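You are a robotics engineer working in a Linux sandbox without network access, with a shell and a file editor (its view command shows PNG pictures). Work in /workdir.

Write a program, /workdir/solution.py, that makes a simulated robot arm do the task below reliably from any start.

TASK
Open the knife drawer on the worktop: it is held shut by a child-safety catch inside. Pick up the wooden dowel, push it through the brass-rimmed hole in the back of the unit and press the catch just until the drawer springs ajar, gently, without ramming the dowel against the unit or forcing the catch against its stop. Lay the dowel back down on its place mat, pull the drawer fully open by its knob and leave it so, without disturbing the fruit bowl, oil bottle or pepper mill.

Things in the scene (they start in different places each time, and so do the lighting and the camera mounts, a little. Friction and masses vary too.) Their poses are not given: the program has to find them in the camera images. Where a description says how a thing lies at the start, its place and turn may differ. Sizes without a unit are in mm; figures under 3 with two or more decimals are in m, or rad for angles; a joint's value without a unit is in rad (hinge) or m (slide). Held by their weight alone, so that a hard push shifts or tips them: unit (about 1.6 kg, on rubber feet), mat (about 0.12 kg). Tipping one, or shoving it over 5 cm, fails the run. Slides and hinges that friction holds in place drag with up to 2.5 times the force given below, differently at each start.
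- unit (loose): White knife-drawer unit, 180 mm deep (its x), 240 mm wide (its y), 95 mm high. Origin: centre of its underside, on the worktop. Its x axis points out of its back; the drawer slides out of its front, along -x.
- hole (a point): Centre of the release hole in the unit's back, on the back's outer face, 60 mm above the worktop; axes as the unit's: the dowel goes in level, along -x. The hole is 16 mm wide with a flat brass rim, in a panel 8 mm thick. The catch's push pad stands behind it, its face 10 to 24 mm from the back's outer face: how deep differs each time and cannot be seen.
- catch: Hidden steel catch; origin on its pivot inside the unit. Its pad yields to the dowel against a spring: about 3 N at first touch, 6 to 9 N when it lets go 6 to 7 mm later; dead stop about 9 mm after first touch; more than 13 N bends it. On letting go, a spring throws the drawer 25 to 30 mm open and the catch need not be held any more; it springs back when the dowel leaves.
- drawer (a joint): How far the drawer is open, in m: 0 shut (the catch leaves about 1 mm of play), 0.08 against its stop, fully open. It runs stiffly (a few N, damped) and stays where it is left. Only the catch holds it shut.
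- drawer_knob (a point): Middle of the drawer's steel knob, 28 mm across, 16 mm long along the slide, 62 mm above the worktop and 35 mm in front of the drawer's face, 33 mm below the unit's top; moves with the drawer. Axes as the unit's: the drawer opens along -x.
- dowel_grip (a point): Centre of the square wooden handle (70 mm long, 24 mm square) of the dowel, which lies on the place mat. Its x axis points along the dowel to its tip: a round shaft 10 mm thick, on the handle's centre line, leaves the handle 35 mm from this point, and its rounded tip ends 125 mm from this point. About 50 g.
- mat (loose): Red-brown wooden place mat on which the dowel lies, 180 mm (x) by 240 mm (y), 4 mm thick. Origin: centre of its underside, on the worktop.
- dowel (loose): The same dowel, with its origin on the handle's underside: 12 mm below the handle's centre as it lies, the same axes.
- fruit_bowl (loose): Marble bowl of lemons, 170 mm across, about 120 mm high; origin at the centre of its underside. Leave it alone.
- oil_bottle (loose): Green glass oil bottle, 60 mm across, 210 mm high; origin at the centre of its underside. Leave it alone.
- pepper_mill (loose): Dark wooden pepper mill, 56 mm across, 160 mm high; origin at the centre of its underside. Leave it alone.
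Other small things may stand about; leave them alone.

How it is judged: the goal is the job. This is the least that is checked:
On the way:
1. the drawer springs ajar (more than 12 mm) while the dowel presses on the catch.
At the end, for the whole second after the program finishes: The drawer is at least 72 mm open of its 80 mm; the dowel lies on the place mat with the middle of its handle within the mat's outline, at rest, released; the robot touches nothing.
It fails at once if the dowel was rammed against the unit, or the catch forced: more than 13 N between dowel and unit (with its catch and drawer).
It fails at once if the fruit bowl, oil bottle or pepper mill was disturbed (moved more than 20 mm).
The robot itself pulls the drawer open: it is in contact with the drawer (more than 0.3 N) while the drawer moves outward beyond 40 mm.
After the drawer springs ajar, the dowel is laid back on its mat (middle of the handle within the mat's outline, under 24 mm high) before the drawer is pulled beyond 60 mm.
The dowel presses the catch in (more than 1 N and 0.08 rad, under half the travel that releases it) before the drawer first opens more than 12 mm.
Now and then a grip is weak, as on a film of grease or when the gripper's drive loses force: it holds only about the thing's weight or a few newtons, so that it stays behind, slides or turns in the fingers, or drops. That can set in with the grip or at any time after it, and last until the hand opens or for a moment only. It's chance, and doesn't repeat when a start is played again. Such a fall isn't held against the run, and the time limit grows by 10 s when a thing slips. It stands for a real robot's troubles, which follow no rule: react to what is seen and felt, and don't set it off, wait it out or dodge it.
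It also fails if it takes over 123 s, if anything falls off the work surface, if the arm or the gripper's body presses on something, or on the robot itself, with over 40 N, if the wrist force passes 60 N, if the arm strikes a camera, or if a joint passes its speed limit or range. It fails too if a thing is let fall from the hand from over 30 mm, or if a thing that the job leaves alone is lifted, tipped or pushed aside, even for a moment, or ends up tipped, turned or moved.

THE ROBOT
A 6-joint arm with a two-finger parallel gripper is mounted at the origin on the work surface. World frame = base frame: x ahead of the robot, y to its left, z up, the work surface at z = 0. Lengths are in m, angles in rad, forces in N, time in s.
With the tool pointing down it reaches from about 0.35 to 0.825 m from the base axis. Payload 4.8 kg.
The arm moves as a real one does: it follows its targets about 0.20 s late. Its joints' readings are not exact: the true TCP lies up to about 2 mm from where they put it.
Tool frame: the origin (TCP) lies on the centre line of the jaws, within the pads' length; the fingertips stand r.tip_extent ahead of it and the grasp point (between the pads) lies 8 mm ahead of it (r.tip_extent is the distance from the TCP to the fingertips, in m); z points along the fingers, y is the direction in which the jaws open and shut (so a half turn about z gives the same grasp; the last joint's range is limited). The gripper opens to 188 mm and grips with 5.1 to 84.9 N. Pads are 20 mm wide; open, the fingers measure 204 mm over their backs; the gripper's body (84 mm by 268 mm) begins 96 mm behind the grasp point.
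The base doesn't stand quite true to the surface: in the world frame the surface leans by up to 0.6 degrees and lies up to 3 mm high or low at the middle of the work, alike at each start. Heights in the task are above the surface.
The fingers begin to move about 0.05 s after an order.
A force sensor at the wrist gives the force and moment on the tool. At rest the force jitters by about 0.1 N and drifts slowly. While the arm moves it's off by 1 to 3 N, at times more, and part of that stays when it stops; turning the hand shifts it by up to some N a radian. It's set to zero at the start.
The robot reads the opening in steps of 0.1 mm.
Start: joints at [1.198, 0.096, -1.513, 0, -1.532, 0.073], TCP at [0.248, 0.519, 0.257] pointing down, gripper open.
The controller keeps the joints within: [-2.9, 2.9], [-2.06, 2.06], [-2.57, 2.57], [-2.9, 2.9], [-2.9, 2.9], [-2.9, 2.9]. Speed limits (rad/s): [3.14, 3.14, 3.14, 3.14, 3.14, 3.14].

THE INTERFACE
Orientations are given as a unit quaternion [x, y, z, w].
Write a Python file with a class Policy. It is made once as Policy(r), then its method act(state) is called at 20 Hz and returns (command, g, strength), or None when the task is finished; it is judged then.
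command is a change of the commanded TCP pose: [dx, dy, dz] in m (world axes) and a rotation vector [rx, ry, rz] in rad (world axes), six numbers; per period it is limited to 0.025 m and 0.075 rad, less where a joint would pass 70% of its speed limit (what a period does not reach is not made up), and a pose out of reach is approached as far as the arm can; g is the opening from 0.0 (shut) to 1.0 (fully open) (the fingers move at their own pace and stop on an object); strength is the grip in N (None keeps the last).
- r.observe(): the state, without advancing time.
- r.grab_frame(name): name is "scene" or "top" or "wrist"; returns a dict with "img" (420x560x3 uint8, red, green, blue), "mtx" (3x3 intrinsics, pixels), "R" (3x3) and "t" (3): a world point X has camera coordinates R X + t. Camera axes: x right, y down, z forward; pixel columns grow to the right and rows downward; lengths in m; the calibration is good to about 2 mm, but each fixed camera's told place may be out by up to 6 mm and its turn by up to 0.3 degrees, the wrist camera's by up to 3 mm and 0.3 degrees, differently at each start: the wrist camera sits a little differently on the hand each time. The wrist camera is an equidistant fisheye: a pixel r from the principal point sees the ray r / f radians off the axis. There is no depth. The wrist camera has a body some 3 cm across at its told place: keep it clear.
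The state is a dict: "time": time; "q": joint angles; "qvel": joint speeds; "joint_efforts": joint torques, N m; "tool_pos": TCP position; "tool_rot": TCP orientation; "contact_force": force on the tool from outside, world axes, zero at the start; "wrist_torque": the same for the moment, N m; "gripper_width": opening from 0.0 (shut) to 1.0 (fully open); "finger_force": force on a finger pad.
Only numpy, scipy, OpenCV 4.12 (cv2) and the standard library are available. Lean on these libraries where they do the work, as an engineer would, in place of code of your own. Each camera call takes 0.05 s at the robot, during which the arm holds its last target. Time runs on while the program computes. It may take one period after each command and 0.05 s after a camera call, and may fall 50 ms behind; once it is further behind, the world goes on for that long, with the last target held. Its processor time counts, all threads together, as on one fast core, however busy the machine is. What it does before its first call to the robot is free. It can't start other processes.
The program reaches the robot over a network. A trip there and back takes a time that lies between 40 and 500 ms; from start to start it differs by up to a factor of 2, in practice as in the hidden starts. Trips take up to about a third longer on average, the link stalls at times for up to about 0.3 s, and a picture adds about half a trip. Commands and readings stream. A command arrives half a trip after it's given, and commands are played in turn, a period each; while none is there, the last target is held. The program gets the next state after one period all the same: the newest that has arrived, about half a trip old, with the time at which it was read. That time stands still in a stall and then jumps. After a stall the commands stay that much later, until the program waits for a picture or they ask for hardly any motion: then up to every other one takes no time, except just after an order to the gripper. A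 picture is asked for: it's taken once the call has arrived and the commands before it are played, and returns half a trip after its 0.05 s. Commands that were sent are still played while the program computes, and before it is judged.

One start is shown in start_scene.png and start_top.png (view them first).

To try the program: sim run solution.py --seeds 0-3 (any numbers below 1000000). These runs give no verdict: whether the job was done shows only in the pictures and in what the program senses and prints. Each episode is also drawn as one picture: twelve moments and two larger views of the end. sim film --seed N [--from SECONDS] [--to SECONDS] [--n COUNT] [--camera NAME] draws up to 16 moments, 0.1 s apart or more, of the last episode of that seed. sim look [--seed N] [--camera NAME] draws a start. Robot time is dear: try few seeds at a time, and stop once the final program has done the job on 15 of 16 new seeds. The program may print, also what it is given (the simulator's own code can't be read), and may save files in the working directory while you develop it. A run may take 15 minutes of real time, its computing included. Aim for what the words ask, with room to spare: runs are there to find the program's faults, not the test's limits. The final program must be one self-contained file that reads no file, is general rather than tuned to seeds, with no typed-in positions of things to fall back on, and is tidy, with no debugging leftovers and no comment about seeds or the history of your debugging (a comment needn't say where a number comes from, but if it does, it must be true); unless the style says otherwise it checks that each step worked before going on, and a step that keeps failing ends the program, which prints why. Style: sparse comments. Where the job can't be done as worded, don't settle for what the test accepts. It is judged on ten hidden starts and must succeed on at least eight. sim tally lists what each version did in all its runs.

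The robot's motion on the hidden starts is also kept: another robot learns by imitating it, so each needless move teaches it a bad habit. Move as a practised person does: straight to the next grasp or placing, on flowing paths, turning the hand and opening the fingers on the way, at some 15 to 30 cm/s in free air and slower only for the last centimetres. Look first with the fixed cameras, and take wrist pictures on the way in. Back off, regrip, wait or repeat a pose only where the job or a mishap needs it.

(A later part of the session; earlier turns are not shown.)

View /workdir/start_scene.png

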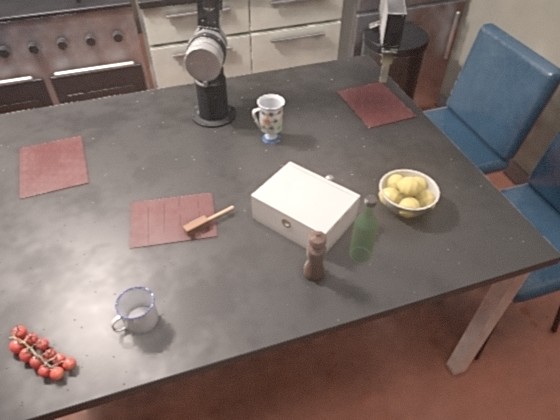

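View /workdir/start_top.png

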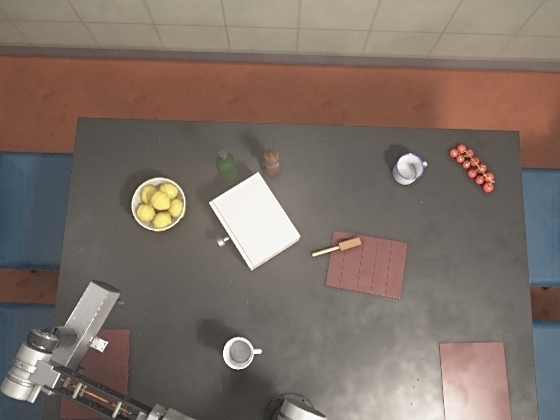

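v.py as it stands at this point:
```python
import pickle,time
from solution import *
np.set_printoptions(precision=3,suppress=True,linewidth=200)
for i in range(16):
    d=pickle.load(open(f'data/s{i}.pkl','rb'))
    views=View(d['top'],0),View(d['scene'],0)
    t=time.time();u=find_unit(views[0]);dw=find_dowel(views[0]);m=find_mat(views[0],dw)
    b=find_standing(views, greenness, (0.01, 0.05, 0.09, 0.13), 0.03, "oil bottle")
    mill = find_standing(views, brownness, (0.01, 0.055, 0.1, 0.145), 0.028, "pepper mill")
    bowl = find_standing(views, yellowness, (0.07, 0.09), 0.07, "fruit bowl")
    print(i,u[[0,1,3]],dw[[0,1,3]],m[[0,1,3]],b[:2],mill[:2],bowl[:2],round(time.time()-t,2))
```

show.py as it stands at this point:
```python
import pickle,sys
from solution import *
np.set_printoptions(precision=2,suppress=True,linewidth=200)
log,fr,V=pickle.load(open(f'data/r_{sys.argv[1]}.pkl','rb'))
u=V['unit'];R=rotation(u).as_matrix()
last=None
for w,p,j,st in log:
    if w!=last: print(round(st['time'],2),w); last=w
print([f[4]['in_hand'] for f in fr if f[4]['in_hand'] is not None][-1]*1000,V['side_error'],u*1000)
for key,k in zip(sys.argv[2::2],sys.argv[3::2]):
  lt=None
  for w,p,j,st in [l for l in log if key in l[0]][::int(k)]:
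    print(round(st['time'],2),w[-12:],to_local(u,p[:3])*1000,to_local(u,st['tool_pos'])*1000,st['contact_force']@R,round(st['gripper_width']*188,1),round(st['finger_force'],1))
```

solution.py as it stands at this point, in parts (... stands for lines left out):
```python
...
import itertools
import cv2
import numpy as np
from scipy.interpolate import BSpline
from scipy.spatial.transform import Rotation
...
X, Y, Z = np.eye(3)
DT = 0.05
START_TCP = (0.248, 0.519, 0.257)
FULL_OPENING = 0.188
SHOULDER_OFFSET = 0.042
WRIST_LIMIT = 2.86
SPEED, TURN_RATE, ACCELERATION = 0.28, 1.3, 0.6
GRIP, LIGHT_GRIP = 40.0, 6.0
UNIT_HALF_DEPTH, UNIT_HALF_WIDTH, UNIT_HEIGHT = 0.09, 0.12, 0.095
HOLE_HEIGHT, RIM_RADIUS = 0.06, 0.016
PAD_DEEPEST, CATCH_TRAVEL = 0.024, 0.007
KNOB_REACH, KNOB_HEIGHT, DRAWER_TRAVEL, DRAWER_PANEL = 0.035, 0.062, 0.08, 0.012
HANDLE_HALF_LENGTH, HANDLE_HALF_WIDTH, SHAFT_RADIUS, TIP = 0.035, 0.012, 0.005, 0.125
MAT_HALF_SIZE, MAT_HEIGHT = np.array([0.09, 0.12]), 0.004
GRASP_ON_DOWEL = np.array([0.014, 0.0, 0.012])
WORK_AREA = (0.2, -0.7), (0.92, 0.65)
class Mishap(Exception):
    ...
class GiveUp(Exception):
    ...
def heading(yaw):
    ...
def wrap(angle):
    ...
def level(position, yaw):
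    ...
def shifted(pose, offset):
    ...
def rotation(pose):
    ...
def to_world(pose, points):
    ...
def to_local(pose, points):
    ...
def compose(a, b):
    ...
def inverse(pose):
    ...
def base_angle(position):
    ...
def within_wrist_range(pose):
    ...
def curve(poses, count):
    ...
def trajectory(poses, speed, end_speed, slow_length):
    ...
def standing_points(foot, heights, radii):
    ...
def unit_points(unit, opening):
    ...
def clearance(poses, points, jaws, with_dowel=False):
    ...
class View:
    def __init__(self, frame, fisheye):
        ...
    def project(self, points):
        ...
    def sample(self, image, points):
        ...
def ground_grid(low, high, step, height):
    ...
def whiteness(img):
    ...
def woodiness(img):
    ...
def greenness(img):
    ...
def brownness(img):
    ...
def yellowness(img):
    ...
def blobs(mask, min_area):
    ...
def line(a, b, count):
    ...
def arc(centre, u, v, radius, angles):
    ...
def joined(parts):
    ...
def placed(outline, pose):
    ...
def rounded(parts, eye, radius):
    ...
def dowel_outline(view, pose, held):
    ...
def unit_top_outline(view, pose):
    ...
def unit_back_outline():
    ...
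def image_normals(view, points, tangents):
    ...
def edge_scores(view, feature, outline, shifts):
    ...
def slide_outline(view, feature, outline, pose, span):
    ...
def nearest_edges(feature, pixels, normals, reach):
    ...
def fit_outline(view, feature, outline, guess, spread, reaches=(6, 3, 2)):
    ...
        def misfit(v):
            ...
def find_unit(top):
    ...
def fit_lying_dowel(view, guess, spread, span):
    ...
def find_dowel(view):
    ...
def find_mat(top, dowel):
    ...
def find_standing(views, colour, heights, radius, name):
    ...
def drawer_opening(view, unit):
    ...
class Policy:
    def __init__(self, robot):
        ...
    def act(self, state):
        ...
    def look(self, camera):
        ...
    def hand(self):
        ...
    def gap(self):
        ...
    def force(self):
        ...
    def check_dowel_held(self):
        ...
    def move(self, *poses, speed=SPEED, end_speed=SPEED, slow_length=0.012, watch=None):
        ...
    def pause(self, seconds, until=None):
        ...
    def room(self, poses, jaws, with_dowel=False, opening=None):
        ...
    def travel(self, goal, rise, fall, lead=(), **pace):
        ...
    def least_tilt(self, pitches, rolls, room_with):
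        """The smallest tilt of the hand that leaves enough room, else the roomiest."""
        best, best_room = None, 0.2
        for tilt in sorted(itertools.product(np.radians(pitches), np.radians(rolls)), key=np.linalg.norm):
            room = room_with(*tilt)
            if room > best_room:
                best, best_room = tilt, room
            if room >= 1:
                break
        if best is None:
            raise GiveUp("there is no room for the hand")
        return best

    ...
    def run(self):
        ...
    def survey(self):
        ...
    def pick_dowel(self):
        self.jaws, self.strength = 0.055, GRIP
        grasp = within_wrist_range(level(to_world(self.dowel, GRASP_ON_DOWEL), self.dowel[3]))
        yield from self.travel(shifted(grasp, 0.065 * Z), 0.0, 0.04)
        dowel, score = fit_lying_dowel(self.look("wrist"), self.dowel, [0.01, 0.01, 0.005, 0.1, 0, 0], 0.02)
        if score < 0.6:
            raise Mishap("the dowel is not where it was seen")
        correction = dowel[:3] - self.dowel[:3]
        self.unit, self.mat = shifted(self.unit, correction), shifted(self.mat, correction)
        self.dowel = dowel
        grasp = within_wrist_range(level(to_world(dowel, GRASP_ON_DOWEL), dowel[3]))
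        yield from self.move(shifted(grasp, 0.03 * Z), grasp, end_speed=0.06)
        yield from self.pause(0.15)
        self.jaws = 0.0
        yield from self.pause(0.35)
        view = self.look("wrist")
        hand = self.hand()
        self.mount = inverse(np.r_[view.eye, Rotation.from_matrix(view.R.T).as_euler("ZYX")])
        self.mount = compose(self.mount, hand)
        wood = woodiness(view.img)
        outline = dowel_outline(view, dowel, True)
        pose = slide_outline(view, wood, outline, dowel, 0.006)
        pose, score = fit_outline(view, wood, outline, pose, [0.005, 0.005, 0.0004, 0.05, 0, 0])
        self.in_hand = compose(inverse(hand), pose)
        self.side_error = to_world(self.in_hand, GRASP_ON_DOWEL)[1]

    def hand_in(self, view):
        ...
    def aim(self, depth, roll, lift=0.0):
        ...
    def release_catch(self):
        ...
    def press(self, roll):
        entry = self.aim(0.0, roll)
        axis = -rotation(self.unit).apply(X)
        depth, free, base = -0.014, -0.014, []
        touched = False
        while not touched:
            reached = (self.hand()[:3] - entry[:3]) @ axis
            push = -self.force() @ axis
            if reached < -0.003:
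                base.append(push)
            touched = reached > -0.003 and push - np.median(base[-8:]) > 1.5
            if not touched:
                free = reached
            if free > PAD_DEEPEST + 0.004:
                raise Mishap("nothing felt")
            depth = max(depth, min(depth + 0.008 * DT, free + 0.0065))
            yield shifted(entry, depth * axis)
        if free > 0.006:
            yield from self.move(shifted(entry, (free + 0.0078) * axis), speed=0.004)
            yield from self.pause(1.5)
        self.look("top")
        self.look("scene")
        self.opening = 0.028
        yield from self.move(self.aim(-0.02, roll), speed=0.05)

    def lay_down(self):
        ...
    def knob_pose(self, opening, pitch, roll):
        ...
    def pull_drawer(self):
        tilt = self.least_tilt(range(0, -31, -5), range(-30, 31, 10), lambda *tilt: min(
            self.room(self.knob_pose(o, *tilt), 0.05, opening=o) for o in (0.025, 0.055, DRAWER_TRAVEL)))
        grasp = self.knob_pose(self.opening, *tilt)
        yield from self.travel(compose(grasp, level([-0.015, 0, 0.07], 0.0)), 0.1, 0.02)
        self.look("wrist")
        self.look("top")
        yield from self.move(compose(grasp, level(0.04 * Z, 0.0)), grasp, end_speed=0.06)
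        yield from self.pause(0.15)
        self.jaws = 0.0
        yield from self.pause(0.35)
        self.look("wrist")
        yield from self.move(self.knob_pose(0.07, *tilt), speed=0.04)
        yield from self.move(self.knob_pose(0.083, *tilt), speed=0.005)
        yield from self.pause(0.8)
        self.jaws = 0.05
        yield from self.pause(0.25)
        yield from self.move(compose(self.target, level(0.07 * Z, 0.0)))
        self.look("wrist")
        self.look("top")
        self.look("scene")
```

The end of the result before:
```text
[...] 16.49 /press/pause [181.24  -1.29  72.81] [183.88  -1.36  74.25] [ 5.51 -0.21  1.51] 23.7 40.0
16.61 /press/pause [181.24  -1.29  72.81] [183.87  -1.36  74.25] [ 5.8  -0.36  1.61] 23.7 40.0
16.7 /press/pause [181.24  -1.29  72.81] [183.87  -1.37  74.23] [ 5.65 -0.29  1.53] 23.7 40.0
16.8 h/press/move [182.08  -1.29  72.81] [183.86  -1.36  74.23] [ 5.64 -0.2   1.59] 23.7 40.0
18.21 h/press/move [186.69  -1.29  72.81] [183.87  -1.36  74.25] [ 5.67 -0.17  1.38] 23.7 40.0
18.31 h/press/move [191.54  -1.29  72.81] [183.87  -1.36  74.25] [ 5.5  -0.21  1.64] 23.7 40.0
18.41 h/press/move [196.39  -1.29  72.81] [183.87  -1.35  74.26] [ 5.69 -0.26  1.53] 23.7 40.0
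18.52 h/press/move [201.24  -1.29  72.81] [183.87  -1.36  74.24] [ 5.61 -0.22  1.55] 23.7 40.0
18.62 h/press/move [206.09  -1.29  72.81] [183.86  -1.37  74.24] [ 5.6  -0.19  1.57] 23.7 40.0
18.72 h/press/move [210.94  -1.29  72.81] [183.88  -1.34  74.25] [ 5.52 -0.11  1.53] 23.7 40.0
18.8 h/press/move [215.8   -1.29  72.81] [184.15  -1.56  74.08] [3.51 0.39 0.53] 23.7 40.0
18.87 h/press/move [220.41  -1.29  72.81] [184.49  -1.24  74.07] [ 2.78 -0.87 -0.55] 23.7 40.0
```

```bash
cd /workdir; cat > v.py <<'E'
import pickle,time
from solution import *
np.set_printoptions(precision=3,suppress=True,linewidth=200)
log,fr,V=pickle.load(open('data/r_526_6287.pkl','rb'))
s=Policy(None);s.__dict__.update(V)
print(s.target,s.unit, s.room(s.target,.055), to_local(s.unit,s.fragile[:168].mean(0)),to_local(s.unit,s.fragile[168:336].mean(0)))
for p in range(0,-31,-5):
  print(p,np.array([[min(clearance(s.knob_pose(o,*np.radians([p,r])),s.fragile,.05) for o in (.025,.08)),clearance(s.knob_pose(.08,*np.radians([p,r])),unit_points(s.unit,.08),.05)] for r in range(-30,31,10)]).ravel()*1000)
tilt = s.least_tilt(range(0, -31, -5), range(-30, 31, 10), lambda *tilt: min(s.room(s.knob_pose(o, *tilt), 0.05, opening=o) for o in (0.025, 0.055, DRAWER_TRAVEL)))
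g=s.knob_pose(.028,*tilt);h=compose(g, level([-0.015, 0, 0.07], 0.0));print(np.degrees(tilt),g,h,s.room(h,.055))
E
python3 v.py
```

```text
[ 0.564 -0.27   0.029  1.701  0.    -0.001] [ 0.638  0.041  0.001  4.834 -0.004  0.003] 15.60072659859202 [-0.241  0.073  0.119] [-0.077  0.183  0.094]
0 [ 0.     9.421  0.    23.     0.    23.     0.    23.     0.    23.     0.    23.     0.     9.421]
-5 [ 2.706  6.888  0.    19.991  0.    19.991  0.    19.991  0.    19.991  0.    19.991  0.     6.888]
-10 [10.533  4.592  2.829 16.738  0.    16.738  0.    16.738  0.    16.738  0.    16.738  0.     4.592]
-15 [17.777  2.55  14.237 13.266  9.464 13.266  5.878 13.266  0.932 13.266  0.    13.266  0.     2.55 ]
-20 [18.308  0.778 15.356  9.154 15.282  9.603 12.067  9.603  4.038  9.603  0.     9.154  0.     0.778]
-25 [18.915  0.    15.518  5.567 15.086  5.774 11.908  5.774  3.499  5.774  0.     5.567  0.     0.   ]
-30 [19.498  0.    15.772  1.811 14.997  1.811 11.99   1.811  3.091  1.811  0.     1.811  0.     0.   ]
[-25. -20.] [ 0.615  0.189  0.071  1.694 -0.432 -0.352] [ 0.596  0.145  0.124  1.694 -0.432 -0.352] 0.0
```

```bash
cd /workdir; python3 - <<'E'
s=open('solution.py').read()
s=s.replace('''            yield from self.move(shifted(entry, (free + 0.0078) * axis), speed=0.004)
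            yield from self.pause(1.5)
''','''            while reached < free + 0.0072 and push < 9.5:
                depth += DT * np.clip(1.0 * (free + 0.0072 - reached), 0.0012, 0.004)
                yield shifted(entry, depth * axis)
                reached = (self.hand()[:3] - entry[:3]) @ axis
                push = -self.force() @ axis
            yield from self.pause(1.5)
''')
s=s.replace('''        yield from self.travel(compose(grasp, level([-0.015, 0, 0.07], 0.0)), 0.1, 0.02)''','''        above = compose(grasp, level(0.035 * Z, 0.0))
        yield from self.travel(shifted(above, 0.035 * Z), 0.1, 0.02)''')
s=s.replace("compose(grasp, level(0.04 * Z, 0.0)), grasp","above, grasp")
s=s.replace('''        best, best_room = None, 0.2
        for tilt in sorted(itertools.product(np.radians(pitches), np.radians(rolls)), key=np.linalg.norm):
            room = room_with(*tilt)
            if room > best_room:
                best, best_room = tilt, room
''','''        best, best_merit = None, 0.0
        for tilt in sorted(itertools.product(np.radians(pitches), np.radians(rolls)), key=np.linalg.norm):
            room = room_with(*tilt)
            merit = min(room, 1) - 0.3 * np.linalg.norm(tilt)
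            if room > 0.2 and merit > best_merit:
                best, best_merit = tilt, merit
''')
s=s.replace("        self.dowel = dowel\n","        self.dowel, self.fragile = dowel, self.fragile + correction\n")
open('solution.py','w').write(s)
E
cat solution.py devtail.py > dev.py; sim run dev.py --seeds 5,10 | tee out.txt; for n in $(grep LOG out.txt | awk '{print $2}'); do python3 show.py $n press 2 | tail -n 42;  python3 show.py $n pull_drawer 3 | tail -n 50; done
```

```text
seed 5: ran (36.69 s, 0.16 s of it while the program computed)
  peaks (forces smoothed over 0.04 s; joint_speed as a share of its limit): {'wrist_N': 9.04, 'joint_speed': 0.31}
  printed:
    done
    LOG 526_6287
seed 10: ran (37.7 s, 0.16 s of it while the program computed)
  peaks (forces smoothed over 0.04 s; joint_speed as a share of its limit): {'wrist_N': 9.21, 'joint_speed': 0.28}
  printed:
    done
    LOG 224_6194
seed 5 drawn, picture: /workdir/pics/film_22_5.png
seed 10 drawn, picture: /workdir/pics/film_22_10.png
2 run
14.92 _catch/press [181.98  -1.37  72.86] [188.53  -2.14  73.7 ] [3.62 0.15 0.05] 23.7 40.0
15.03 _catch/press [181.58  -1.37  72.86] [188.15  -2.09  74.06] [3.86 0.09 0.5 ] 23.7 40.0
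15.12 _catch/press [181.18  -1.37  72.86] [187.16  -1.94  74.17] [ 5.23 -0.16  0.68] 23.7 40.0
15.24 _catch/press [180.79  -1.37  72.86] [185.63  -1.74  74.12] [ 5.08 -0.58  1.56] 23.7 40.0
15.26 _catch/press [180.41  -1.37  72.86] [185.53  -1.72  74.14] [ 5.26 -0.68  1.43] 23.7 40.0
15.44 _catch/press [180.09  -1.37  72.86] [184.95  -1.63  74.16] [ 5.3  -0.27  1.39] 23.7 40.0
15.53 _catch/press [179.78  -1.37  72.86] [184.77  -1.61  74.18] [ 5.24 -0.35  1.37] 23.7 40.0
15.63 _catch/press [179.5   -1.37  72.86] [184.45  -1.61  74.22] [ 5.46 -0.12  1.32] 23.7 40.0
15.72 _catch/press [179.25  -1.37  72.86] [184.18  -1.58  74.22] [ 5.74 -0.15  1.53] 23.7 40.0
15.84 _catch/press [179.04  -1.37  72.86] [183.7   -1.52  74.29] [ 5.76 -0.06  1.75] 23.7 40.0
15.94 _catch/press [178.87  -1.37  72.86] [183.33  -1.49  74.33] [ 5.8  -0.32  1.81] 23.7 40.0
16.04 _catch/press [178.74  -1.37  72.86] [182.99  -1.48  74.36] [ 5.81 -0.29  1.93] 23.7 40.0
16.14 _catch/press [178.62  -1.37  72.86] [182.73  -1.47  74.39] [ 5.91 -0.35  2.06] 23.7 40.0
16.24 _catch/press [178.5   -1.37  72.86] [182.35  -1.53  74.3 ] [5.91 0.05 1.41] 23.7 40.0
16.32 _catch/press [178.38  -1.37  72.86] [182.15  -1.53  74.31] [6.03 0.05 1.5 ] 23.7 40.0
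16.39 _catch/press [178.26  -1.37  72.86] [182.01  -1.55  74.3 ] [5.96 0.1  1.55] 23.7 40.0
16.51 _catch/press [178.14  -1.37  72.86] [181.81  -1.57  74.31] [5.99 0.27 1.68] 23.7 40.0
16.63 /press/pause [178.08  -1.37  72.86] [181.66  -1.58  74.33] [6.06 0.   1.64] 23.7 40.0
16.73 /press/pause [178.08  -1.37  72.86] [181.55  -1.58  74.34] [6.16 0.25 1.7 ] 23.7 40.0
16.83 /press/pause [178.08  -1.37  72.86] [181.44  -1.61  74.35] [6.17 0.09 1.81] 23.7 40.0
16.93 /press/pause [178.08  -1.37  72.86] [181.36  -1.61  74.36] [6.24 0.22 1.91] 23.7 40.0
17.04 /press/pause [178.08  -1.37  72.86] [181.22  -1.61  74.37] [ 6.35 -0.02  1.9 ] 23.7 40.0
17.12 /press/pause [178.08  -1.37  72.86] [181.19  -1.5   74.35] [ 6.41 -0.16  1.94] 23.7 40.0
17.23 /press/pause [178.08  -1.37  72.86] [181.11  -1.5   74.36] [ 6.31 -0.17  2.06] 23.7 40.0
17.32 /press/pause [178.08  -1.37  72.86] [181.07  -1.5   74.37] [ 6.2  -0.08  2.02] 23.7 40.0
17.43 /press/pause [178.08  -1.37  72.86] [181.07  -1.49  74.37] [ 6.31 -0.11  1.95] 23.7 40.0
17.53 /press/pause [178.08  -1.37  72.86] [181.06  -1.5   74.36] [ 6.28 -0.09  1.8 ] 23.7 40.0
17.64 /press/pause [178.08  -1.37  72.86] [181.07  -1.5   74.38] [ 6.22 -0.19  2.  ] 23.7 40.0
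17.73 /press/pause [178.08  -1.37  72.86] [181.07  -1.5   74.38] [ 6.34 -0.13  2.02] 23.7 40.0
17.82 /press/pause [178.08  -1.37  72.86] [181.07  -1.5   74.36] [ 6.35 -0.08  2.  ] 23.7 40.0
17.94 /press/pause [178.08  -1.37  72.86] [181.06  -1.5   74.37] [ 6.31 -0.17  1.89] 23.7 40.0
18.02 /press/pause [178.08  -1.37  72.86] [181.06  -1.5   74.37] [ 6.25 -0.05  2.01] 23.7 40.0
18.14 h/press/move [178.95  -1.37  72.86] [181.07  -1.5   74.37] [ 6.27 -0.01  2.03] 23.7 40.0
19.51 h/press/move [183.64  -1.37  72.86] [181.07  -1.5   74.36] [ 6.26 -0.2   1.9 ] 23.7 40.0
19.58 h/press/move [188.56  -1.37  72.86] [181.07  -1.48  74.37] [ 6.18 -0.12  1.83] 23.7 40.0
19.71 h/press/move [193.48  -1.37  72.86] [181.06  -1.5   74.37] [6.26 0.02 1.89] 23.7 40.0
19.78 h/press/move [198.4   -1.37  72.86] [181.07  -1.51  74.36] [6.38 0.02 1.87] 23.7 40.0
19.91 h/press/move [203.32  -1.37  72.86] [181.05  -1.49  74.37] [ 6.29 -0.04  2.04] 23.7 40.0
20.02 h/press/move [208.24  -1.37  72.86] [181.05  -1.48  74.36] [6.54 0.2  1.96] 23.7 40.0
20.09 h/press/move [213.16  -1.37  72.86] [181.62  -1.58  74.38] [5.4  0.84 1.59] 23.7 40.0
20.22 h/press/move [218.08  -1.37  72.86] [184.63  -1.57  74.7 ] [ 3.18 -0.02 -0.61] 23.7 40.0
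20.31 h/press/move [221.18  -1.37  72.86] [187.19  -1.08  74.13] [ 2.73 -0.9  -0.6 ] 23.7 39.9
23.91 /travel/move [-43.45 -30.94 157.  ] [135.84 -73.13 158.53] [-0.37 -0.36  0.14] 55.0 0.0
24.04 /travel/move [-83.53 -21.63 154.88] [ 99.91 -66.17 159.13] [ 0.77 -0.36  1.19] 55.0 0.0
24.22 /travel/move [-115.76  -14.15  150.69] [ 53.15 -55.43 159.37] [ 0.2  -1.37 -0.34] 55.0 0.0
24.36 /travel/move [-134.27   -9.87  144.1 ] [ 15.27 -46.71 159.32] [ 0.37 -0.76 -0.47] 55.0 0.0
24.51 /travel/move [-137.8    -9.07  138.42] [-24.86 -37.46 158.78] [ 0.9  -0.4  -1.28] 55.0 0.0
25.94 _drawer/move [-137.94   -9.03  131.63] [-137.65   -9.25  138.87] [ 0.76 -0.25  0.05] 55.0 0.0
26.06 _drawer/move [-139.58   -8.25  112.22] [-137.67   -9.25  138.86] [ 0.61 -0.42  0.17] 55.0 0.0
26.21 _drawer/move [-143.86   -6.09   90.02] [-137.68   -9.25  138.87] [ 0.51 -0.33  0.23] 55.0 0.0
26.38 _drawer/move [-146.9    -4.54   79.32] [-137.63   -9.05  138.56] [ 0.61 -0.11  0.1 ] 55.0 0.0
26.52 _drawer/move [-149.44   -3.23   71.79] [-137.81   -8.76  135.13] [0.27 0.19 0.45] 55.0 0.0
26.68 drawer/pause [-149.71   -3.09   71.03] [-138.86   -8.22  120.  ] [ 0.26 -0.24  1.03] 55.0 0.0
26.83 drawer/pause [-149.71   -3.09   71.03] [-142.11   -7.26   98.92] [ 0.73 -0.4  -0.76] 55.0 0.0
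26.99 drawer/pause [-149.71   -3.09   71.03] [-145.61   -5.44   84.09] [ 0.79  0.38 -0.46] 55.0 0.0
27.14 _drawer/move [-150.54   -3.09   71.03] [-148.22   -3.98   75.55] [ 0.32  0.35 -0.12] 55.0 0.0
27.91 _drawer/move [-156.27   -3.09   71.03] [-149.32   -1.82   72.12] [0.87 0.62 2.62] 26.9 40.0
28.06 _drawer/move [-162.05   -3.09   71.03] [-149.34   -1.82   72.11] [0.8  0.42 3.12] 26.9 40.0
28.21 _drawer/move [-167.83   -3.09   71.03] [-149.34   -1.81   72.1 ] [0.85 0.48 3.31] 26.9 40.0
28.36 _drawer/move [-173.6    -3.09   71.03] [-149.34   -1.8    72.07] [1.23 0.4  5.31] 26.9 40.0
28.51 _drawer/move [-179.38   -3.09   71.03] [-150.59   -1.81   72.07] [3.67 1.44 4.9 ] 26.9 40.0
28.67 _drawer/move [-185.15   -3.09   71.03] [-157.41   -1.81   72.13] [2.94 2.38 3.32] 26.9 40.0
28.82 _drawer/move [-190.88   -3.09   71.03] [-164.75   -1.82   72.17] [3.11 3.61 4.63] 26.9 40.0
28.96 _drawer/move [-192.18   -3.09   71.03] [-170.9    -1.83   72.19] [2.97 4.85 4.92] 26.9 40.0
29.12 _drawer/move [-192.92   -3.09   71.03] [-177.03   -1.83   72.03] [2.76 5.94 4.42] 26.9 40.0
29.26 _drawer/move [-193.66   -3.09   71.03] [-182.37   -1.85   71.76] [2.45 6.74 4.51] 26.9 40.0
29.41 _drawer/move [-194.4    -3.09   71.03] [-187.81   -2.13   71.41] [2.54 6.5  4.04] 26.9 40.0
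29.53 _drawer/move [-195.14   -3.09   71.03] [-190.43   -2.32   71.24] [2.27 7.32 4.03] 26.9 40.0
29.72 _drawer/move [-195.88   -3.09   71.03] [-191.91   -2.32   71.17] [2.13 7.02 4.37] 26.9 40.0
29.84 _drawer/move [-196.61   -3.09   71.03] [-192.57   -2.33   71.11] [2.29 7.07 4.56] 26.9 40.0
29.98 _drawer/move [-197.35   -3.09   71.03] [-193.24   -2.33   71.06] [2.31 7.56 4.5 ] 26.9 40.0
30.13 _drawer/move [-198.09   -3.09   71.03] [-194.02   -2.58   70.91] [2.09 6.86 4.36] 26.9 40.0
30.32 _drawer/move [-198.83   -3.09   71.03] [-194.86   -2.59   70.87] [2.04 7.09 4.4 ] 26.9 40.0
30.46 _drawer/move [-199.57   -3.09   71.03] [-195.46   -2.59   70.81] [1.8  7.63 4.27] 26.9 40.0
30.61 _drawer/move [-200.31   -3.09   71.03] [-196.16   -2.6    70.76] [1.94 7.94 4.44] 26.9 40.0
30.76 _drawer/move [-201.04   -3.09   71.03] [-196.89   -2.82   70.59] [1.64 7.26 4.05] 26.9 40.0
30.86 _drawer/move [-201.78   -3.09   71.03] [-197.38   -2.89   70.59] [1.92 7.62 4.34] 26.9 40.0
31.07 _drawer/move [-202.52   -3.09   71.03] [-198.38   -2.87   70.5 ] [2.03 7.68 4.15] 26.9 40.0
31.2 _drawer/move [-203.26   -3.09   71.03] [-198.99   -2.88   70.45] [1.98 7.78 3.95] 26.9 40.0
31.36 _drawer/move [-204.     -3.09   71.03] [-199.79   -3.11   70.26] [1.78 7.33 3.83] 26.9 40.0
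31.48 _drawer/move [-204.71   -3.09   71.03] [-200.39   -3.15   70.27] [1.84 7.57 4.14] 26.9 40.0
31.66 drawer/pause [-204.71   -3.09   71.03] [-201.22   -3.17   70.15] [2.14 7.52 3.76] 26.9 40.0
31.82 drawer/pause [-204.71   -3.09   71.03] [-201.95   -3.17   70.1 ] [2.03 7.72 3.99] 26.9 40.0
31.93 drawer/pause [-204.71   -3.09   71.03] [-202.55   -3.4    69.93] [1.78 7.35 3.78] 26.9 40.0
32.12 drawer/pause [-204.71   -3.09   71.03] [-203.4    -3.45   69.88] [1.81 7.42 3.86] 26.9 40.0
32.24 drawer/pause [-204.71   -3.09   71.03] [-203.68   -3.46   69.87] [1.9  7.57 4.23] 26.9 40.0
32.42 drawer/pause [-204.71   -3.09   71.03] [-203.75   -3.46   69.86] [2.18 7.48 4.14] 26.9 40.0
32.57 drawer/pause [-204.71   -3.09   71.03] [-203.76   -3.45   69.86] [1.97 7.6  4.15] 26.9 40.0
32.71 _drawer/move [-202.47   -4.25   77.21] [-203.77   -3.46   69.86] [2.11 7.48 4.12] 26.9 40.0
32.86 _drawer/move [-196.01   -7.58   94.95] [-204.14   -5.16   68.98] [1.86 2.09 0.17] 32.2 0.2
32.98 _drawer/move [-187.23  -12.11  119.08] [-204.91   -9.34   67.52] [ 0.55 -0.27  0.74] 48.3 0.0
33.12 _drawer/move [-182.16  -14.72  132.99] [-205.06   -9.32   67.54] [ 0.59 -0.38  0.09] 49.9 0.0
15.38 _catch/press [176.49   1.21  72.54] [182.7    0.97  73.04] [ 0.12 -0.25 -0.84] 23.7 40.0
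15.51 _catch/press [175.82   1.21  72.54] [182.32   1.48  73.1 ] [ 0.5  -0.03 -0.94] 23.7 40.0
15.62 _catch/press [175.78   1.21  72.54] [182.28   2.21  73.09] [ 0.88 -0.55 -0.8 ] 23.7 40.0
15.71 _catch/press [175.63   1.21  72.54] [182.13   2.71  73.13] [ 1.18 -0.48 -0.78] 23.7 40.0
15.8 _catch/press [175.43   1.21  72.54] [182.     2.16  73.31] [ 2.73  0.42 -1.62] 23.7 40.0
15.92 _catch/press [175.03   1.21  72.54] [182.06  -0.88  73.33] [ 2.21 -0.18 -0.67] 23.7 40.0
16.0 _catch/press [174.63   1.21  72.54] [181.4   -1.25  73.3 ] [ 4.95 -0.05 -0.81] 23.7 40.0
16.07 _catch/press [174.23   1.21  72.54] [180.52  -0.75  73.42] [ 5.21 -0.23 -1.34] 23.7 40.0
16.23 _catch/press [173.83   1.21  72.54] [179.2   -0.62  73.57] [ 5.15 -0.25 -1.22] 23.7 40.0
16.32 _catch/press [173.46   1.21  72.54] [178.5   -0.55  73.54] [ 5.39 -0.44 -1.45] 23.7 40.0
16.4 _catch/press [173.18   1.21  72.54] [177.52  -0.01  73.37] [ 5.43 -0.09 -1.22] 23.7 40.0
16.49 _catch/press [172.97   1.21  72.54] [176.95   0.24  73.37] [ 5.46  0.19 -1.26] 23.7 40.0
16.62 _catch/press [172.81   1.21  72.54] [176.43   0.3   73.46] [ 5.56 -0.23 -0.91] 23.7 40.0
16.73 _catch/press [172.68   1.21  72.54] [176.     0.26  73.45] [ 5.72  0.14 -1.15] 23.7 40.0
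16.79 _catch/press [172.56   1.21  72.54] [175.66   0.29  73.49] [ 5.44  0.26 -0.64] 23.7 40.0
16.92 _catch/press [172.44   1.21  72.54] [175.22   0.27  73.55] [ 5.94  0.06 -0.94] 23.7 40.0
17.02 /press/pause [172.38   1.21  72.54] [174.86   0.22  73.54] [ 5.88  0.03 -0.67] 23.7 40.0
17.12 /press/pause [172.38   1.21  72.54] [174.55   0.24  73.6 ] [ 6.01 -0.1  -0.83] 23.7 40.0
17.2 /press/pause [172.38   1.21  72.54] [174.42   0.21  73.62] [ 6.02 -0.14 -0.68] 23.7 40.0
17.32 /press/pause [172.38   1.21  72.54] [174.25   0.19  73.62] [ 6.05 -0.11 -0.73] 23.7 40.0
17.38 /press/pause [172.38   1.21  72.54] [174.17   0.18  73.61] [ 6.36 -0.15 -0.79] 23.7 40.0
17.47 /press/pause [172.38   1.21  72.54] [174.08   0.15  73.61] [ 6.45 -0.1  -1.07] 23.7 40.0
17.62 /press/pause [172.38   1.21  72.54] [173.95   0.15  73.64] [ 6.32 -0.24 -1.  ] 23.7 40.0
17.7 /press/pause [172.38   1.21  72.54] [173.94   0.17  73.67] [ 6.17 -0.11 -0.88] 23.7 40.0
17.78 /press/pause [172.38   1.21  72.54] [173.92   0.15  73.66] [ 6.23 -0.14 -0.85] 23.7 40.0
17.9 /press/pause [172.38   1.21  72.54] [173.94   0.16  73.68] [ 6.07 -0.21 -0.9 ] 23.7 40.0
18.02 /press/pause [172.38   1.21  72.54] [173.94   0.16  73.67] [ 6.23 -0.24 -0.83] 23.7 40.0
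18.09 /press/pause [172.38   1.21  72.54] [173.93   0.17  73.67] [ 6.28 -0.13 -0.85] 23.7 40.0
18.21 /press/pause [172.38   1.21  72.54] [173.93   0.16  73.66] [ 6.29 -0.   -0.82] 23.7 40.0
18.29 /press/pause [172.38   1.21  72.54] [173.93   0.16  73.67] [ 6.24 -0.24 -0.84] 23.7 40.0
18.41 /press/pause [172.38   1.21  72.54] [173.94   0.16  73.67] [ 6.22 -0.04 -0.87] 23.7 40.0
18.51 h/press/move [173.21   1.21  72.54] [173.93   0.18  73.67] [ 6.14 -0.16 -0.89] 23.7 40.0
19.84 h/press/move [177.78   1.21  72.54] [173.94   0.17  73.68] [ 6.28 -0.2  -0.83] 23.7 40.0
19.96 h/press/move [182.59   1.21  72.54] [173.93   0.17  73.67] [ 6.25 -0.26 -0.98] 23.7 40.0
20.02 h/press/move [187.41   1.21  72.54] [173.92   0.16  73.66] [ 6.18 -0.23 -0.98] 23.7 40.0
20.13 h/press/move [192.22   1.21  72.54] [173.93   0.16  73.67] [ 6.19 -0.17 -0.94] 23.7 40.0
20.25 h/press/move [197.04   1.21  72.54] [173.93   0.17  73.67] [ 6.22 -0.29 -0.81] 23.7 40.0
20.33 h/press/move [201.85   1.21  72.54] [173.93   0.16  73.66] [ 6.17 -0.16 -0.69] 23.7 40.0
20.45 h/press/move [206.67   1.21  72.54] [174.65   0.99  74.05] [ 4.3  -0.63 -1.1 ] 23.7 40.0
20.54 h/press/move [211.49   1.21  72.54] [177.24   1.65  73.86] [ 3.2  -1.2   0.04] 23.7 40.0
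20.65 h/press/move [216.3    1.21  72.54] [181.5    2.82  73.28] [ 1.8  -0.2  -0.92] 23.7 40.0
20.73 h/press/move [220.87   1.21  72.54] [185.33   2.3   72.62] [ 0.55 -0.24 -1.51] 23.7 40.0
24.96 /travel/move [-72.32 -27.91 159.39] [101.69 -88.27 164.62] [ 0.67 -0.43  0.39] 55.0 0.0
25.1 /travel/move [-110.55  -14.02  156.62] [ 64.46 -74.12 164.88] [ 0.43  0.24 -0.79] 55.0 0.0
25.24 /travel/move [-138.15   -4.    151.93] [ 27.03 -60.12 164.96] [ 0.58 -0.32 -0.34] 55.0 0.0
25.38 /travel/move [-151.75    0.92  145.01] [ -8.25 -46.98 164.76] [ 0.17  0.05 -1.21] 55.0 0.0
25.53 _drawer/move [-152.8     1.29  141.17] [-50.18 -31.44 163.85] [ 1.66 -0.22  0.31] 55.0 0.0
26.97 _drawer/move [-152.86    1.27  129.98] [-152.65    1.11  142.47] [ 0.27 -0.29 -0.22] 55.0 0.0
27.13 _drawer/move [-152.95    1.23  106.47] [-152.66    1.11  142.45] [ 0.41 -0.14 -0.07] 55.0 0.0
27.28 _drawer/move [-152.99    1.22   87.39] [-152.66    1.11  142.46] [ 0.36 -0.1  -0.11] 55.0 0.0
27.43 _drawer/move [-153.      1.21   78.03] [-152.58    1.31  140.5 ] [ 0.13 -0.01  0.42] 55.0 0.0
27.57 _drawer/move [-153.      1.21   72.  ] [-152.6     1.42  131.1 ] [ 0.12 -0.46  1.19] 55.0 0.0
27.73 drawer/pause [-153.      1.21   72.  ] [-152.82    1.15  111.02] [ 0.64 -0.82 -0.1 ] 55.0 0.0
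27.88 drawer/pause [-153.      1.21   72.  ] [-153.03    0.8    92.38] [ 0.37 -0.49 -0.31] 55.0 0.0
28.02 drawer/pause [-153.      1.21   72.  ] [-153.03    1.08   81.19] [ 0.46 -0.62  0.1 ] 55.0 0.0
28.82 _drawer/move [-155.71    1.21   72.  ] [-152.89    2.36   72.85] [-0.56  2.73  1.29] 26.8 40.0
28.97 _drawer/move [-161.49    1.21   72.  ] [-152.89    2.33   72.86] [-0.34  3.96  0.66] 26.8 40.0
29.11 _drawer/move [-167.26    1.21   72.  ] [-152.89    2.32   72.87] [-0.32  5.11  0.46] 26.8 40.0
29.27 _drawer/move [-173.04    1.21   72.  ] [-152.89    2.32   72.86] [-0.42  5.36  0.85] 26.8 40.0
29.41 _drawer/move [-178.81    1.21   72.  ] [-153.1     2.33   72.77] [3.1  5.39 4.73] 26.8 40.0
29.56 _drawer/move [-184.59    1.21   72.  ] [-156.74    2.34   72.52] [3.   4.89 7.1 ] 26.8 40.0
29.73 _drawer/move [-190.36    1.21   72.  ] [-162.98    2.33   72.31] [3.37 4.67 5.79] 26.8 40.0
29.87 _drawer/move [-195.      1.21   72.  ] [-168.45    2.34   72.19] [3.01 5.3  5.5 ] 26.8 40.0
30.0 _drawer/move [-195.72    1.21   72.  ] [-173.58    2.33   72.07] [2.67 4.95 5.43] 26.8 40.0
30.16 _drawer/move [-196.45    1.21   72.  ] [-178.81    2.32   71.97] [3.32 5.47 4.19] 26.8 40.0
30.28 _drawer/move [-197.19    1.21   72.  ] [-183.42    2.34   71.9 ] [3.59 5.69 3.86] 26.8 40.0
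30.45 _drawer/move [-197.93    1.21   72.  ] [-189.25    2.32   71.8 ] [2.37 5.53 3.55] 26.8 40.0
30.62 _drawer/move [-198.67    1.21   72.  ] [-191.76    2.32   71.78] [2.32 5.82 3.42] 26.8 40.0
30.76 _drawer/move [-199.41    1.21   72.  ] [-192.75    2.31   71.76] [2.26 5.76 3.73] 26.8 40.0
30.91 _drawer/move [-200.15    1.21   72.  ] [-193.55    2.34   71.76] [2.22 5.6  3.69] 26.8 40.0
31.07 _drawer/move [-200.88    1.21   72.  ] [-194.34    2.32   71.74] [2.15 5.81 3.68] 26.8 40.0
31.23 _drawer/move [-201.62    1.21   72.  ] [-195.13    2.31   71.72] [2.22 5.82 3.44] 26.8 40.0
31.36 _drawer/move [-202.36    1.21   72.  ] [-195.79    2.32   71.71] [2.09 5.97 3.19] 26.8 40.0
31.51 _drawer/move [-203.1     1.21   72.  ] [-196.53    2.32   71.7 ] [2.37 5.53 3.05] 26.8 40.0
31.65 _drawer/move [-203.84    1.21   72.  ] [-197.24    2.31   71.68] [2.08 5.73 3.34] 26.8 40.0
31.77 _drawer/move [-204.58    1.21   72.  ] [-197.81    2.32   71.69] [2.01 5.71 3.19] 26.8 40.0
31.94 _drawer/move [-205.31    1.21   72.  ] [-198.68    2.31   71.67] [2.36 5.97 3.08] 26.8 40.0
32.12 _drawer/move [-206.05    1.21   72.  ] [-199.54    2.31   71.66] [2.27 5.94 2.91] 26.8 40.0
32.23 _drawer/move [-206.79    1.21   72.  ] [-200.12    2.31   71.65] [2.36 6.15 2.6 ] 26.8 40.0
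32.4 _drawer/move [-207.53    1.21   72.  ] [-200.93    2.27   71.63] [2.43 5.62 2.94] 26.8 40.0
32.57 drawer/pause [-208.      1.21   72.  ] [-201.77    2.03   71.54] [2.41 4.88 2.69] 26.8 40.0
32.68 drawer/pause [-208.      1.21   72.  ] [-202.35    2.02   71.52] [2.25 5.09 2.79] 26.8 40.0
32.88 drawer/pause [-208.      1.21   72.  ] [-203.3     2.03   71.51] [2.3  5.06 2.88] 26.8 40.0
33.02 drawer/pause [-208.      1.21   72.  ] [-203.99    2.02   71.51] [2.21 5.14 2.94] 26.8 40.0
33.17 drawer/pause [-208.      1.21   72.  ] [-204.54    2.02   71.49] [2.24 4.84 2.77] 26.8 40.0
33.31 drawer/pause [-208.      1.21   72.  ] [-204.75    2.01   71.49] [2.14 4.93 2.72] 26.8 40.0
33.47 drawer/pause [-208.      1.21   72.  ] [-204.8     2.01   71.49] [2.05 4.7  2.91] 26.8 40.0
33.61 _drawer/move [-208.      1.21   72.81] [-204.81    2.03   71.5 ] [2.06 4.85 2.99] 26.8 40.0
33.77 _drawer/move [-208.      1.21   83.69] [-204.82    2.02   71.49] [2.1  4.95 2.9 ] 26.8 40.0
33.92 _drawer/move [-208.      1.21  107.  ] [-205.72   -2.67   69.85] [ 0.38 -0.47 -1.44] 40.0 0.0
34.04 _drawer/move [-208.      1.21  130.31] [-206.4    -4.9    70.24] [ 0.77 -0.57  0.19] 49.3 0.0
34.22 _drawer/move [-208.      1.21  141.19] [-207.32   -1.66   71.6 ] [ 0.03 -0.05  0.6 ] 50.0 0.0
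```

```bash
cd /workdir; cat > v.py <<'E'
import pickle,time
from solution import *
np.set_printoptions(precision=3,suppress=True,linewidth=200)
ims=[]
for n in ('526_6287','224_6194'):
    log,fr,V=pickle.load(open(f'data/r_{n}.pkl','rb'))
    ims+=[f[2]['img'][:,:,::-1] for f in fr[5:]]
    for f in [fr[0]]+fr[5:]:
        o,sc=drawer_opening(View(f[2],f[1]=='wrist'),V['unit']);print(f[0],f[1],o[sc.argmax()],sc.max(),o[sc.argmin()],sc.min())
cv2.imwrite('pics/a.png',np.vstack([np.hstack(ims[i:i+4]) for i in (0,4,8,12)]))
E
python3 v.py
```

View /workdir/pics/a.png

```text
survey top 0.0020000000000000104 0.99987495 -0.01 -0.28891638
press top 0.02650000000000003 0.9998492 0.011500000000000019 -0.99998194
press scene 0.02450000000000003 0.9994746 0.010000000000000018 -0.99753517
pull_drawer wrist 0.029500000000000033 0.5398653 0.01350000000000002 -0.57487935
pull_drawer top 0.04000000000000004 0.41954777 -0.002999999999999994 -0.58859134
pull_drawer wrist 0.03850000000000004 0.23208708 0.06500000000000007 -0.054072812
pull_drawer wrist 0.08400000000000009 0.48653778 0.06950000000000008 -0.16313747
pull_drawer top 0.08700000000000009 0.5431031 -0.0014999999999999927 -0.3636522
pull_drawer scene 0.07750000000000008 0.9982473 0.06350000000000007 -0.98967147
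survey top 0.007000000000000015 0.9997528 -0.003999999999999995 -0.43212202
press top -0.006499999999999997 0.9996166 0.01650000000000002 -0.9998945
press scene -0.0034999999999999944 0.99589527 0.018500000000000023 -0.9915563
pull_drawer wrist -0.008499999999999999 0.7982331 0.014000000000000021 -0.6810044
pull_drawer top -0.006499999999999997 0.9996683 0.014000000000000021 -0.93060243
pull_drawer wrist 0.032500000000000036 0.9869554 0.04100000000000004 -0.9519109
pull_drawer wrist 0.053500000000000054 0.9856724 0.06500000000000007 -0.98001426
pull_drawer top -0.0095 0.9336809 0.06850000000000007 -0.9461765
pull_drawer scene 0.08250000000000009 0.9869144 0.06850000000000007 -0.9972552
```

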